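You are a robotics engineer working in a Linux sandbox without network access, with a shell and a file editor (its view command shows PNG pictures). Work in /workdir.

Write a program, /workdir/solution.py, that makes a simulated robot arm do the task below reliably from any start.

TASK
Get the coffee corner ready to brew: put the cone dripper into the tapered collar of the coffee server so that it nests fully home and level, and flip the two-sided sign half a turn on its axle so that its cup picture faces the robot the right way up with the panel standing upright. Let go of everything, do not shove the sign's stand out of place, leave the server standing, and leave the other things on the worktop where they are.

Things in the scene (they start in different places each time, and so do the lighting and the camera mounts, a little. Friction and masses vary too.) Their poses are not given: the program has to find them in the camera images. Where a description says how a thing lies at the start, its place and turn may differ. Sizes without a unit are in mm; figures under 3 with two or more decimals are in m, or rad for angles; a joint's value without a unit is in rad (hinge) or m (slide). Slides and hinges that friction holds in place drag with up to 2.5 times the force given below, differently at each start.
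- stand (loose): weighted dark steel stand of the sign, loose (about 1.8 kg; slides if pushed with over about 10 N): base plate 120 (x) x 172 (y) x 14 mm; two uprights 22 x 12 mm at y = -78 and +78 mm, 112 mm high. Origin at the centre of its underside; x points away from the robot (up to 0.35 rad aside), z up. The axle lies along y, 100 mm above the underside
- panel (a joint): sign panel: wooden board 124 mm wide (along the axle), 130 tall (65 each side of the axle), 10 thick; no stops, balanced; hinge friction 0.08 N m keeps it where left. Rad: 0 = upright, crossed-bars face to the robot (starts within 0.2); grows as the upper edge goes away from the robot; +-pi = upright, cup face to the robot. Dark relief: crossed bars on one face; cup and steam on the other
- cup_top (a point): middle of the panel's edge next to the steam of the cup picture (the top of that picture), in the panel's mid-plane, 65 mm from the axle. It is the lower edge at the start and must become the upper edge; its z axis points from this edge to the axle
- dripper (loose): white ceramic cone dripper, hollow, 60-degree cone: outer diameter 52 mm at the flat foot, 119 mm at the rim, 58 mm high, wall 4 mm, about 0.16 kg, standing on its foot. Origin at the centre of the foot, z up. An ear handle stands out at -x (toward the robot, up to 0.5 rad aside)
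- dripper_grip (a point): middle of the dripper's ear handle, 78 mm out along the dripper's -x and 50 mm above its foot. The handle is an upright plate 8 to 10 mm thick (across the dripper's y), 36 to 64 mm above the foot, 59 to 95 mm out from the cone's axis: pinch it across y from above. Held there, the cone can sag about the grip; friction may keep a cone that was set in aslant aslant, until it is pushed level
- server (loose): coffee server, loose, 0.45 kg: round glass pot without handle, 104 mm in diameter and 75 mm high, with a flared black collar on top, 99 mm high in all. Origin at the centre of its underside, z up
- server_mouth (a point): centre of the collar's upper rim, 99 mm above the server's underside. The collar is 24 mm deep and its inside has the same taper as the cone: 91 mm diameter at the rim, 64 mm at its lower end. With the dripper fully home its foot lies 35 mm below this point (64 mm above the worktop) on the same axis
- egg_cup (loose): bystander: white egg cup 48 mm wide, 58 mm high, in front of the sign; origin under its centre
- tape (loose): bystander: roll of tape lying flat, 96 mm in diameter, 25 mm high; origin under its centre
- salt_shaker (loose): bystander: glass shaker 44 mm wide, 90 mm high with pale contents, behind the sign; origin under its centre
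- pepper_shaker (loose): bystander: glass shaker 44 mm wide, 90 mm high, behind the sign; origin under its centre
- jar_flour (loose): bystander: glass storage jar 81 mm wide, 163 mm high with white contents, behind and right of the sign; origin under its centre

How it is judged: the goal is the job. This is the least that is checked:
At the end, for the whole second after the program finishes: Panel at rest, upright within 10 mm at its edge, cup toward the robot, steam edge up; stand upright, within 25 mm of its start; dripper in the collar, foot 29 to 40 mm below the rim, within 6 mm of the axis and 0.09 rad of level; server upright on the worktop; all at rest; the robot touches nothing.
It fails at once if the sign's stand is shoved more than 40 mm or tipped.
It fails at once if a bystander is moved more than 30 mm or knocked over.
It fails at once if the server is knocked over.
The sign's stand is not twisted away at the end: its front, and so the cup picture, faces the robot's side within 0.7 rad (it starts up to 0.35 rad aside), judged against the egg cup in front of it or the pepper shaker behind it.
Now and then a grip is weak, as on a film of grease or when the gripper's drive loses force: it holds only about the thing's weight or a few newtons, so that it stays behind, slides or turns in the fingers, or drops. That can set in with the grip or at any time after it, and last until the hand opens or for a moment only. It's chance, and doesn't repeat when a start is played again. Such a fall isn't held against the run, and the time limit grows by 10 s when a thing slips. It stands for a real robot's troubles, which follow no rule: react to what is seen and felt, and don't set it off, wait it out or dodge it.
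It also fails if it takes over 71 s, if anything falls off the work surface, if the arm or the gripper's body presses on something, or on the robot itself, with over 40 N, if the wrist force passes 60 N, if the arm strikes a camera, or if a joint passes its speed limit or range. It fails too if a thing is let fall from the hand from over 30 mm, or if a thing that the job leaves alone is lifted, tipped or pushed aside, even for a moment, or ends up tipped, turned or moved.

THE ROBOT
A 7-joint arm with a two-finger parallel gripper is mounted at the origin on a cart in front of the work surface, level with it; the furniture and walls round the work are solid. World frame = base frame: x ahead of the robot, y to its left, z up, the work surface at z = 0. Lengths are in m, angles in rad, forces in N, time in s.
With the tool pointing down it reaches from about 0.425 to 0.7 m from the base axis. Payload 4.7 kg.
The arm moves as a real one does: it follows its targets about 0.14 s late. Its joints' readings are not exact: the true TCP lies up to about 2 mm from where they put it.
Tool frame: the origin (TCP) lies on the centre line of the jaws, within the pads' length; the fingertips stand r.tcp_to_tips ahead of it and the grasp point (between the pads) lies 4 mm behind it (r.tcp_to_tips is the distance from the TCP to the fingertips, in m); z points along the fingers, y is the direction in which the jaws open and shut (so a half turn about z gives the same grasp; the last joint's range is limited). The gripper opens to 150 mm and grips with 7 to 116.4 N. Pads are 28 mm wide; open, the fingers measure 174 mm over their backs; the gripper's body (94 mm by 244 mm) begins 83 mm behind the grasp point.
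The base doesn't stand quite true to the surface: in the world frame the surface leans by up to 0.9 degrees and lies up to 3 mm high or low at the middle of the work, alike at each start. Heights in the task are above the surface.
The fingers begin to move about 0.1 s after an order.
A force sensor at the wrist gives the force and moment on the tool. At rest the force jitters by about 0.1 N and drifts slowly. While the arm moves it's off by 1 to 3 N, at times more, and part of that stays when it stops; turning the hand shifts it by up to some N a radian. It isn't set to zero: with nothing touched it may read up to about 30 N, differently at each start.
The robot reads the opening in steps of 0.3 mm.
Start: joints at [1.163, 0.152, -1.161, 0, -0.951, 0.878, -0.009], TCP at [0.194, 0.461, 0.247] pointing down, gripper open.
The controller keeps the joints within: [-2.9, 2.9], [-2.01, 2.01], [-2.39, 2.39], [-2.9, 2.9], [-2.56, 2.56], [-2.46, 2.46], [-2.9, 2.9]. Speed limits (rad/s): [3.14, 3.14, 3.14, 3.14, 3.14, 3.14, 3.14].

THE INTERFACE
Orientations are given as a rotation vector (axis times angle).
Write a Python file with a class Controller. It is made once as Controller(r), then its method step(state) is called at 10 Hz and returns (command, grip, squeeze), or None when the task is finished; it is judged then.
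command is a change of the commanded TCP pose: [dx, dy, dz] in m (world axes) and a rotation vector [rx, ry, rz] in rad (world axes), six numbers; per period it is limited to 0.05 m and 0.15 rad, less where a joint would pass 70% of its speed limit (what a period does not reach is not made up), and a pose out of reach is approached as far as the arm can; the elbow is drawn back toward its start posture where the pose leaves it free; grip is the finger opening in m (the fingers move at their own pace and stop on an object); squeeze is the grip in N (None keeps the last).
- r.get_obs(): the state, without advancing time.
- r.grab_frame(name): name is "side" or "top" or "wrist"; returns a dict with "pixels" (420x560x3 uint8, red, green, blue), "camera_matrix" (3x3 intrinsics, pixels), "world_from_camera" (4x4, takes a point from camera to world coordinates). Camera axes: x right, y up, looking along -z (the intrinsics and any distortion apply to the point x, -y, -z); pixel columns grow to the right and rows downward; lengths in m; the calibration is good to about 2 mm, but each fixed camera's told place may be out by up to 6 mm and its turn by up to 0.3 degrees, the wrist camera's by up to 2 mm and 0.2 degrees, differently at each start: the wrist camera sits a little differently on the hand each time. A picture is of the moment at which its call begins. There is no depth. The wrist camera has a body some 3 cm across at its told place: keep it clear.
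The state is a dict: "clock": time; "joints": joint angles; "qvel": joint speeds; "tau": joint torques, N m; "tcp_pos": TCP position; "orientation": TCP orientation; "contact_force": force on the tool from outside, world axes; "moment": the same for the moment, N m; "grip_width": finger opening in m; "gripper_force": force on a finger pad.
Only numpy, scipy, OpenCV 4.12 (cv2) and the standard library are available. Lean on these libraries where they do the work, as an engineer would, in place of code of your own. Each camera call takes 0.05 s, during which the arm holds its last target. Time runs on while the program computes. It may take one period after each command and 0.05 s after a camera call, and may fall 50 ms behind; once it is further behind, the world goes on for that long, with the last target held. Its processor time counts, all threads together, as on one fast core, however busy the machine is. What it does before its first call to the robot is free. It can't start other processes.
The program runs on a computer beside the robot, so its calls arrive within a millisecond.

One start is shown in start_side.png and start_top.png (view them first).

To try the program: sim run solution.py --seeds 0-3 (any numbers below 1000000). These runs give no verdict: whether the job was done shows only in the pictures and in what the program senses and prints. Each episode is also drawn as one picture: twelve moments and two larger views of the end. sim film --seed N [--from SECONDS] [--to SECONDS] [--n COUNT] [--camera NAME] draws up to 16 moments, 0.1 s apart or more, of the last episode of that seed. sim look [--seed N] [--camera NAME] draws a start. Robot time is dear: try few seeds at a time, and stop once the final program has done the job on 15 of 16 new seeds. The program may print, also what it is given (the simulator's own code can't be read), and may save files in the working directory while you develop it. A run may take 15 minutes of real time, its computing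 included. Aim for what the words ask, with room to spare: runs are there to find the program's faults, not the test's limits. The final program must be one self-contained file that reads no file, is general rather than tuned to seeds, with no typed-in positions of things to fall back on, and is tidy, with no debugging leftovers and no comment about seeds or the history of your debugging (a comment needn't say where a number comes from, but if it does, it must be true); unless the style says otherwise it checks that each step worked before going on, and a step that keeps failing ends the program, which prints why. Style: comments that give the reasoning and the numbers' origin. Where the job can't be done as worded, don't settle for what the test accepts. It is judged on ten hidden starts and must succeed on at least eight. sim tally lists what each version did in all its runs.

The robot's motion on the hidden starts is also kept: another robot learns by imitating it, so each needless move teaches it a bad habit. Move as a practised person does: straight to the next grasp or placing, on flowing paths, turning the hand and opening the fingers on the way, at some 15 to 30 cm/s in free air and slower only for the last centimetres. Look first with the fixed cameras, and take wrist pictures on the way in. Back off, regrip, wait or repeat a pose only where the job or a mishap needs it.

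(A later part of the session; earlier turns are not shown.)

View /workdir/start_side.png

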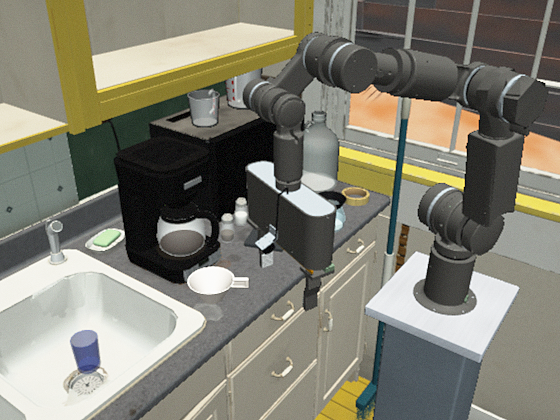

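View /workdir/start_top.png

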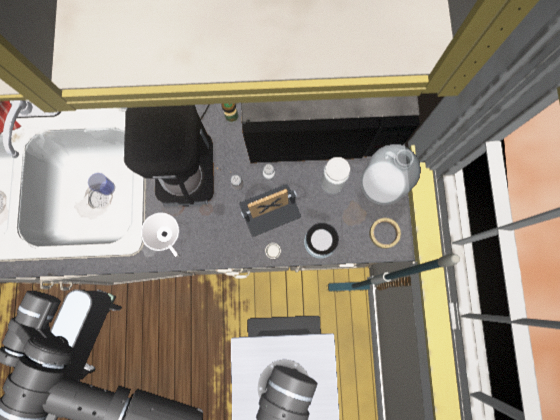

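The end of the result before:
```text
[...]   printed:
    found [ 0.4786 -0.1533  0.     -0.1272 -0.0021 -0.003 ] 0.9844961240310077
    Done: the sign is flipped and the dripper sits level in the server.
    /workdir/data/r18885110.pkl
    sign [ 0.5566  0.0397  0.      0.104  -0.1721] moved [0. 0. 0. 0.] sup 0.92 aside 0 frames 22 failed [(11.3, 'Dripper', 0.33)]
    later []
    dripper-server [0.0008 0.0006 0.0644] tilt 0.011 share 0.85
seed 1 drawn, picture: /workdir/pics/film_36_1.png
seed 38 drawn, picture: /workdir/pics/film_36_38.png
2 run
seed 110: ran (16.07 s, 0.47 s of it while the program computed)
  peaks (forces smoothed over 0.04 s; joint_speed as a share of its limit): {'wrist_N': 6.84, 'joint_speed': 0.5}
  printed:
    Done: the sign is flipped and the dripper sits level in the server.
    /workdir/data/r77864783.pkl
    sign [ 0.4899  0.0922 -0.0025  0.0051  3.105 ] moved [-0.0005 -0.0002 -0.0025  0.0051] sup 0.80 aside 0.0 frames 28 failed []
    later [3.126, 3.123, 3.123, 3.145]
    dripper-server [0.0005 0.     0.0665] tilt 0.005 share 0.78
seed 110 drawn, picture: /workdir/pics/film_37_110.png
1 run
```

```bash
cd /workdir/dev; cp debug.py side.py; cat >> side.py <<'E'
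    first=True
    def way_in(s,d):
        if not s.first: return super().way_in(d)
        s.first=False;q=s.grasp_pose(d,.6);return np.linspace(withdrawn(q,.14,.3),q,3)
    def flip_sign(s):   # harness: instead of the sign, lay the dripper on its side
        s.aside=0
        yield from s.grasp(FIRM)
        q=s.q; yield from s.move(rounded([q,withdrawn(q,.13),withdrawn(q,.14,-.6)+[0,0,0,0,-1.05]]))
        yield from s.move(rounded([s.q,moved(s.q,-.02*Z)]))
        s.opening=.06;s.held=None
        for _ in range(4): yield
        yield from s.find_dripper(); print('found',s.dripper.p,s.dripper.support)
E
sed -i 's/(out\[0\],0,7)/(out[0],.0101,7)/' grease.py
cd ..; sim run dev/side.py --seeds 3,38; sim run dev/grease.py --seeds 110;  python3 dev/show.py $(ls -t data/r*.pkl|head -1) l 9.5 14.5 | grep -E "carry|let_go|find" | head -30
```

```text
seed 3: ran (11.18 s, 0.78 s of it while the program computed)
  peaks (forces smoothed over 0.04 s; joint_speed as a share of its limit): {'wrist_N': 4.59, 'joint_speed': 0.36}
  printed:
    Stopped: the dripper has fallen and the top camera does not find it.
    /workdir/data/r68313892.pkl
    sign [ 0.5481 -0.0132  0.      0.0538  0.1514] moved [0. 0. 0. 0.] sup 0.99 aside 0 frames 6 failed [(9.3, 'Dripper', 0.5), (9.3, 'Dripper', 0.38)]
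    later []
seed 38: ran (12.31 s, 0.86 s of it while the program computed)
  peaks (forces smoothed over 0.04 s; joint_speed as a share of its limit): {'wrist_N': 4.64, 'joint_speed': 0.36}
  printed:
    Stopped: the dripper has fallen and the top camera does not find it.
    /workdir/data/r71285597.pkl
    sign [ 0.5566  0.0397  0.      0.104  -0.1721] moved [0. 0. 0. 0.] sup 0.92 aside 0 frames 7 failed [(10.4, 'Dripper', 0.33)]
    later []
seed 3 drawn, picture: /workdir/pics/film_39_3.png
seed 38 drawn, picture: /workdir/pics/film_39_38.png
2 run
seed 110: ran (47.83 s, 2.62 s of it while the program computed)
  peaks (forces smoothed over 0.04 s; joint_speed as a share of its limit): {'wrist_N': 16.45, 'joint_speed': 0.45}
  printed:
    The dripper slipped.
    The dripper is not home yet.
    The dripper slipped.
    The dripper is not home yet.
    The dripper is not home yet.
    The dripper is not home yet.
    Done: the sign is flipped and the dripper sits level in the server.
    /workdir/data/r7609038.pkl
    sign [ 0.4899  0.0922 -0.0026  0.0053  3.1047] moved [-0.0005 -0.0003 -0.0026  0.0051] sup 0.80 aside 0.0 frames 54 failed [(9.9, 'Dripper', 0.54), (12.0, 'Dripper', 0.49), (12.0, 'Dripper', 0.49), (12.2, 'Dripper', 0.52), (12.2, 'Dripper', 0.37), (12.9, 'Dripper', 0.49), (12.9, 'Dripper', 0.49), (15.8, 'Dripper', 0.52), (15.8, 'Dripper', 0.38), (19.1, 'Dripper', 0.51), (19.3, 'Dripper', 0.51), (19.4, 'Dripper', 0.55)]
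    later [3.126, 3.123, 3.123, 3.14]
    dripper-server [ 0.0006 -0.0001  0.0665] tilt 0.012 share 0.82
seed 110 drawn, picture: /workdir/pics/film_40_110.png
1 run
9.57 [ 0.399  0.371  0.056 -0.447 -0.   ] [0.4004 0.3696 0.0454] [-2.9 -1.6 -0.8] 0.0098 90 [78.6, 0.2, -46.3, -0.004] st_dripper/carry/move/
9.68 [ 0.399  0.371  0.068 -0.447  0.   ] [0.4002 0.3697 0.0453] [-2.4 -1.3 -1.1] 0.0102 90 [78.5, 0.2, -46.2, -0.003] st_dripper/carry/move/
9.82 [ 0.399  0.371  0.08  -0.447  0.   ] [0.3978 0.3686 0.0478] [-3.3 -1.3 -3.4] 0.0102 90 [78.5, 0.2, -46.2, -0.003] st_dripper/carry/move/
9.93 [ 0.399  0.371  0.077 -0.447  0.   ] [0.3968 0.3682 0.0591] [-2.9 -1.4 -0.5] 0.0102 90 [78.5, 0.2, -46.2, -0.003] st_dripper/carry/move/
10.07 [ 0.399  0.371  0.072 -0.447  0.   ] [0.3998 0.3713 0.0765] [-2.2 -0.7  1.3] 0.0102 90 [78.5, 0.2, -46.2, -0.003] st_dripper/carry/move/
10.18 [ 0.399  0.371  0.066 -0.447  0.   ] [0.3998 0.3714 0.0767] [-3.1 -1.9 -2.1] 0.0102 90 [78.5, 0.2, -46.2, -0.003] st_dripper/carry/move/
10.28 [ 0.399  0.371  0.06  -0.447  0.   ] [0.3994 0.371  0.0772] [-3.2 -1.4 -0.3] 0.0102 90 [78.5, 0.2, -46.2, -0.003] st_dripper/carry/move/
10.38 [ 0.399  0.371  0.055 -0.447  0.   ] [0.3998 0.3714 0.0731] [-3.4 -1.6 -0.2] 0.0102 90 [78.5, 0.2, -46.2, -0.003] st_dripper/carry/move/
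10.47 [ 0.399  0.371  0.051 -0.447  0.   ] [0.3989 0.3708 0.0653] [-4.4 -0.8 -0.1] 0.0102 90 [78.5, 0.2, -46.2, -0.003] st_dripper/carry/move/
10.57 [ 0.399  0.371  0.047 -0.447  0.   ] [0.3983 0.3708 0.0586] [-3.5 -1.6 -0.3] 0.0102 90 [78.5, 0.2, -46.2, -0.003] st_dripper/carry/move/
10.68 [ 0.399  0.371  0.046 -0.447 -0.   ] [0.3982 0.3708 0.0531] [-3.5 -1.2 -0.3] 0.0102 90 [78.5, 0.2, -46.2, -0.003] st_dripper/carry/move/
10.78 [ 0.399  0.371  0.046 -0.447 -0.   ] [0.3982 0.3708 0.0487] [-3.5 -1.7 -1.4] 0.0102 90  nest_dripper/let_go/
10.88 [ 0.399  0.371  0.046 -0.447 -0.   ] [0.3982 0.3708 0.0462] [-3.7 -1.2 -1. ] 0.0102 0  nest_dripper/let_go/
11.97 [ 0.398  0.365  0.022 -0.391 -0.   ] [0.3983 0.3642 0.0189] [-3.3 -1.7 -1.4] 0.0078 98 [92.5, 1.8, -10.4, -0.404] st_dripper/carry/move/
12.12 [ 0.398  0.365  0.029 -0.391 -0.   ] [0.3983 0.3642 0.0189] [-3.  -1.6 -1.5] 0.0078 98 [92.5, 1.8, -10.4, -0.404] st_dripper/carry/move/
12.22 [ 0.398  0.365  0.027 -0.391 -0.   ] [0.3983 0.3642 0.0189] [-2.9 -1.5 -1.3] 0.0078 98 [92.5, 1.8, -10.4, -0.404] st_dripper/carry/move/
12.38 [ 0.398  0.365  0.023 -0.391 -0.   ] [0.3974 0.3635 0.0207] [-2.6 -1.3 -2.4] 0.0078 98 [92.5, 1.8, -10.4, -0.404] st_dripper/carry/move/
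12.47 [ 0.398  0.365  0.02  -0.391 -0.   ] [0.3963 0.3625 0.0221] [-3.  -1.5 -2.3] 0.0078 98 [92.5, 1.8, -10.4, -0.404] st_dripper/carry/move/
12.57 [ 0.398  0.365  0.019 -0.391 -0.   ] [0.3959 0.3621 0.0219] [-2.9 -1.5 -2.6] 0.0078 98 [92.5, 1.8, -10.4, -0.404] st_dripper/carry/move/
12.68 [ 0.398  0.365  0.019 -0.391 -0.   ] [0.3962 0.3624 0.0218] [-2.9 -1.6 -3.4] 0.0078 98  nest_dripper/let_go/
12.78 [ 0.398  0.365  0.019 -0.391 -0.   ] [0.3978 0.3639 0.022 ] [-2.4 -1.4 -2.9] 0.0078 98  nest_dripper/let_go/
12.88 [ 0.398  0.365  0.022 -0.391 -0.   ] [0.3992 0.3651 0.0223] [-2.9 -0.9 -0.9] 0.0214 0  per/find_dripper/move/
13.12 [ 0.398  0.365  0.03  -0.391 -0.   ] [0.3991 0.3651 0.021 ] [-2.8 -1.7 -1.4] 0.0447 0  per/find_dripper/move/
13.22 [ 0.398  0.365  0.044 -0.391 -0.   ] [0.399  0.3654 0.0211] [-3.  -1.3 -1.2] 0.0451 0  per/find_dripper/move/
13.32 [ 0.398  0.365  0.063 -0.391 -0.   ] [0.3975 0.3643 0.0221] [-2.9 -1.2 -4.9] 0.0451 0  per/find_dripper/move/
13.43 [ 0.398  0.365  0.088 -0.391 -0.   ] [0.3951 0.3621 0.0345] [-3.5 -1.7 -2.3] 0.0451 0  per/find_dripper/move/
13.53 [ 0.398  0.365  0.115 -0.391 -0.   ] [0.3969 0.3638 0.0542] [-2.9 -0.3 -2.4] 0.0451 0  per/find_dripper/move/
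13.62 [ 0.398  0.365  0.142 -0.391 -0.   ] [0.3979 0.3647 0.0782] [-3.2 -0.2 -1.7] 0.0451 0  per/find_dripper/move/
13.72 [ 0.397  0.364  0.164 -0.39  -0.   ] [0.3982 0.365  0.1041] [-4.1 -1.7 -1.7] 0.0451 0  per/find_dripper/move/
13.82 [ 0.396  0.361  0.181 -0.386 -0.   ] [0.3985 0.3652 0.1305] [-2.9 -0.4 -0.8] 0.0451 0  per/find_dripper/move/
```

```bash
cd /workdir; python3 dev/show.py data/r7609038.pkl fi 9.5 42; python3 -c "
import pickle,cv2,numpy as np
ims=[]
for f in('r68313892','r71285597','r7609038'):
    L=pickle.load(open(f'data/{f}.pkl','rb'));T=[cv2.resize(x['pixels'][130:340,110:430,::-1],None,fx=2,fy=2,interpolation=2) for n,t,x in L['frames'] if n=='top'];ims+=T[1:]
    print([(round(t),round(float(s),2),p.round(2).tolist()) for t,i,n,ok,s,p in L['fits'][3:] if L['frames'][i][0]=='top'])
l=''
for st,q,o,h,n in L['log']:
    if n!=l:print('%.1f'%st['clock'],n,q.round(2));l=n
ims+=[ims[0]*0]*3
cv2.imwrite('m2.png',np.vstack([np.hstack(ims[:3]),np.hstack(ims[3:6])]))"
```

View /workdir/m.png

View /workdir/m2.png

```text
9.68 Dripper True 1.00 65 [ 0.4711  0.3358 -0.0009 -0.4452 -0.0032 -0.0085]
9.93 Dripper False 0.54 66 [ 0.4711  0.3358 -0.0009 -0.4452 -0.0032 -0.0085]
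9.93 Dripper True 0.69 68 [ 0.4615  0.3377  0.     -0.4393  0.1337 -0.0147]
10.97 Dripper True 1.00 66 [ 0.4842  0.33    0.0084 -0.4465 -0.3932  0.1115]
11.03 Dripper True 1.00 65 [ 0.4846  0.3308  0.0085 -0.4409 -0.3979  0.1272]
11.97 Dripper False 0.49 64 [ 0.4846  0.3308  0.0085 -0.4409 -0.3979  0.1272]
11.97 Dripper False 0.49 64 [ 0.4846  0.3308  0.0085 -0.4409 -0.3979  0.1272]
12.22 Dripper False 0.52 64 [ 0.4846  0.3308  0.0085 -0.4409 -0.3979  0.1272]
12.22 Dripper False 0.37 64 [ 0.4846  0.3308  0.0085 -0.4409 -0.3979  0.1272]
12.88 Dripper False 0.49 65 [ 0.4731  0.3346 -0.0237 -0.3914  0.      0.    ]
12.88 Dripper False 0.49 65 [ 0.4731  0.3346 -0.0237 -0.3914  0.      0.    ]
15.82 Dripper True 0.89 129 [ 0.4819  0.3254  0.      2.4404  0.0065 -0.0068]
15.82 Dripper True 0.66 107 [ 0.4998  0.2881  0.06   -0.7137 -0.0151  3.1447]
15.82 Dripper False 0.52 105 [ 0.5063  0.3044  0.0225 -1.3216 -0.4037  0.9959]
15.82 Dripper True 0.66 105 [ 0.4889  0.3567  0.0225  2.7018 -0.4157 -1.0055]
15.82 Dripper False 0.38 129 [ 0.5795 -0.1873  0.064  -3.1416  0.      0.    ]
19.14 Dripper False 0.51 59 [ 0.4819  0.3254  0.      2.4404  0.0065 -0.0068]
19.29 Dripper False 0.51 65 [ 0.4819  0.3254  0.      2.4404  0.0065 -0.0068]
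19.44 Dripper False 0.55 62 [ 0.4819  0.3254  0.      2.4404  0.0065 -0.0068]
19.59 Dripper True 0.65 92 [ 0.4896  0.3275 -0.0001  2.4355  0.0052  0.0057]
19.94 Dripper True 0.72 112 [ 0.4895  0.3272 -0.0001  2.422   0.0005  0.0043]
20.59 Dripper True 1.00 72 [ 0.4896  0.3269 -0.0002  2.422   0.0008  0.006 ]
26.84 Dripper True 0.88 129 [ 0.4818  0.3254  0.      2.4362  0.0036 -0.0064]
26.84 Dripper True 0.65 107 [ 0.5002  0.2894  0.06   -0.7035 -0.0189  3.1432]
26.84 Dripper False 0.50 105 [ 0.5063  0.3044  0.0225 -1.3216 -0.4037  0.9959]
26.84 Dripper True 0.67 105 [ 0.489   0.3569  0.0225  2.7011 -0.4156 -1.0068]
26.84 Dripper False 0.38 129 [ 0.5795 -0.1873  0.064  -3.1416  0.      0.    ]
30.00 Dripper False 0.47 59 [ 0.4818  0.3254  0.      2.4362  0.0036 -0.0064]
30.15 Dripper False 0.54 66 [ 0.4818  0.3254  0.      2.4362  0.0036 -0.0064]
30.30 Dripper True 0.56 70 [ 0.4892  0.3284 -0.      2.4236 -0.0016 -0.0043]
30.45 Dripper True 0.65 92 [ 0.489   0.3278 -0.0001  2.428   0.0032  0.0075]
30.80 Dripper True 0.74 113 [ 0.4889  0.3274 -0.0001  2.4158  0.0016  0.0057]
31.45 Dripper True 1.00 73 [ 0.4891  0.3271 -0.0002  2.4158  0.0011  0.0069]
37.60 Dripper True 0.89 129 [ 0.4815  0.325   0.     -0.5511 -0.0075  0.0074]
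37.60 Dripper True 0.67 107 [ 0.4994  0.2895  0.06   -0.7042 -0.0166  3.1412]
37.60 Dripper False 0.52 105 [ 0.5063  0.3025  0.0225 -1.3216 -0.4037  0.9959]
37.60 Dripper True 0.67 105 [ 0.4888  0.356   0.0225  2.7007 -0.4138 -1.008 ]
37.60 Dripper False 0.35 129 [ 0.5795 -0.1873  0.064  -3.1416  0.      0.    ]
38.79 Dripper True 0.78 50 [ 0.4879  0.327  -0.     -0.522  -0.0067 -0.0084]
38.94 Dripper True 0.84 87 [ 0.4879  0.3272 -0.0001 -0.5085 -0.0059 -0.0067]
39.29 Dripper True 0.76 110 [ 0.4885  0.3275 -0.     -0.4965 -0.0058 -0.0033]
40.04 Dripper True 1.00 70 [ 0.4891  0.3276 -0.0001 -0.4965 -0.0037 -0.0092]
40.99 Dripper True 1.00 65 [ 0.4892  0.3274 -0.0007 -0.4965 -0.0044 -0.0081]
41.24 Dripper True 1.00 65 [ 0.4893  0.3274 -0.0007 -0.4962 -0.005  -0.0073]
41.49 Dripper True 1.00 65 [ 0.4853  0.3255  0.0115 -0.4947  0.0021 -0.017 ]
41.84 Dripper True 1.00 65 [ 0.4874  0.3281  0.0777 -0.4923 -0.0002 -0.0097]
[(9, 0.57, [0.46, 0.27, 0.0, -0.12, -0.0, -0.01]), (9, 0.5, [0.47, 0.25, 0.06, 0.0, 0.0, 3.14]), (9, 0.7, [0.43, 0.25, 0.02, 1.71, -0.4, 1.01]), (9, 0.65, [0.43, 0.25, 0.02, -1.84, -0.41, -1.01]), (9, 0.38, [0.47, -0.2, 0.06, -3.14, 0.0, 0.0])]
[(10, 0.58, [0.37, -0.12, -0.0, 1.46, -0.01, -0.01]), (10, 0.61, [0.37, -0.13, 0.06, 1.47, -0.01, 3.15]), (10, 0.69, [0.39, -0.09, 0.02, -0.12, -0.4, 0.98]), (10, 0.67, [0.41, -0.15, 0.02, 0.83, -0.41, -1.0]), (10, 0.33, [0.44, 0.34, 0.06, -3.14, 0.0, 0.0])]
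[(16, 0.89, [0.48, 0.33, 0.0, 2.44, 0.01, -0.01]), (16, 0.66, [0.5, 0.29, 0.06, -0.71, -0.02, 3.14]), (16, 0.52, [0.51, 0.3, 0.02, -1.32, -0.4, 1.0]), (16, 0.66, [0.49, 0.36, 0.02, 2.7, -0.42, -1.01]), (16, 0.38, [0.58, -0.19, 0.06, -3.14, 0.0, 0.0]), (27, 0.88, [0.48, 0.33, 0.0, 2.44, 0.0, -0.01]), (27, 0.65, [0.5, 0.29, 0.06, -0.7, -0.02, 3.14]), (27, 0.5, [0.51, 0.3, 0.02, -1.32, -0.4, 1.0]), (27, 0.67, [0.49, 0.36, 0.02, 2.7, -0.42, -1.01]), (27, 0.38, [0.58, -0.19, 0.06, -3.14, 0.0, 0.0]), (38, 0.89, [0.48, 0.32, 0.0, -0.55, -0.01, 0.01]), (38, 0.67, [0.5, 0.29, 0.06, -0.7, -0.02, 3.14]), (38, 0.52, [0.51, 0.3, 0.02, -1.32, -0.4, 1.0]), (38, 0.67, [0.49, 0.36, 0.02, 2.7, -0.41, -1.01]), (38, 0.35, [0.58, -0.19, 0.06, -3.14, 0.0, 0.0])]
0.0 flip_sign/reach_behind_panel/move/ [0.2  0.46 0.25 1.17 0.  ]
3.8 flip_sign/push_round/move/ [0.52 0.09 0.16 0.   0.49]
5.7 flip_sign/true_up/settle/ [0.47 0.09 0.04 0.01 0.55]
5.8 nest_dripper/grasp/move/ [0.47 0.09 0.05 0.01 0.55]
9.0 nest_dripper/grasp/ [ 0.4   0.37  0.05 -0.45 -0.  ]
9.4 nest_dripper/carry/move/ [ 0.4   0.37  0.05 -0.45 -0.  ]
10.8 nest_dripper/let_go/ [ 0.4   0.37  0.05 -0.45 -0.  ]
11.0 nest_dripper/grasp/move/ [ 0.4   0.37  0.04 -0.44 -0.  ]
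11.6 nest_dripper/grasp/ [ 0.4   0.36  0.02 -0.39 -0.  ]
12.0 nest_dripper/carry/move/ [ 0.4   0.36  0.02 -0.39 -0.  ]
12.7 nest_dripper/let_go/ [ 0.4   0.36  0.02 -0.39 -0.  ]
12.9 nest_dripper/find_dripper/move/ [ 0.4   0.36  0.02 -0.39 -0.  ]
15.6 nest_dripper/find_dripper/settle/ [0.27 0.1  0.22 0.   0.  ]
15.8 nest_dripper/grasp/move/ [ 0.27  0.1   0.22  0.01 -0.  ]
21.1 nest_dripper/grasp/ [ 0.55  0.27  0.05  2.42 -0.6 ]
21.8 nest_dripper/find_dripper/move/ [ 0.55  0.27  0.05  2.42 -0.6 ]
26.6 nest_dripper/find_dripper/settle/ [ 0.27  0.1   0.22 -0.    0.  ]
26.8 nest_dripper/grasp/move/ [ 0.27  0.1   0.22  0.01 -0.  ]
32.0 nest_dripper/grasp/ [ 0.55  0.27  0.05  2.42 -0.6 ]
32.7 nest_dripper/find_dripper/move/ [ 0.55  0.27  0.05  2.42 -0.6 ]
37.5 nest_dripper/find_dripper/settle/ [ 0.27  0.1   0.22 -0.    0.  ]
37.6 nest_dripper/grasp/move/ [ 0.27  0.1   0.22 -0.    0.  ]
40.6 nest_dripper/grasp/ [ 0.42  0.37  0.05 -0.5  -0.  ]
41.0 nest_dripper/carry/move/ [ 0.42  0.37  0.05 -0.5  -0.  ]
45.1 nest_dripper/seat/ [ 0.5  -0.18  0.11 -0.03  0.  ]
45.3 nest_dripper/let_go/ [ 0.5  -0.18  0.11 -0.03  0.  ]
45.5 nest_dripper/move/ [ 0.5  -0.18  0.12 -0.03  0.  ]
46.2  [ 0.5  -0.18  0.16 -0.03  0.  ]
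```

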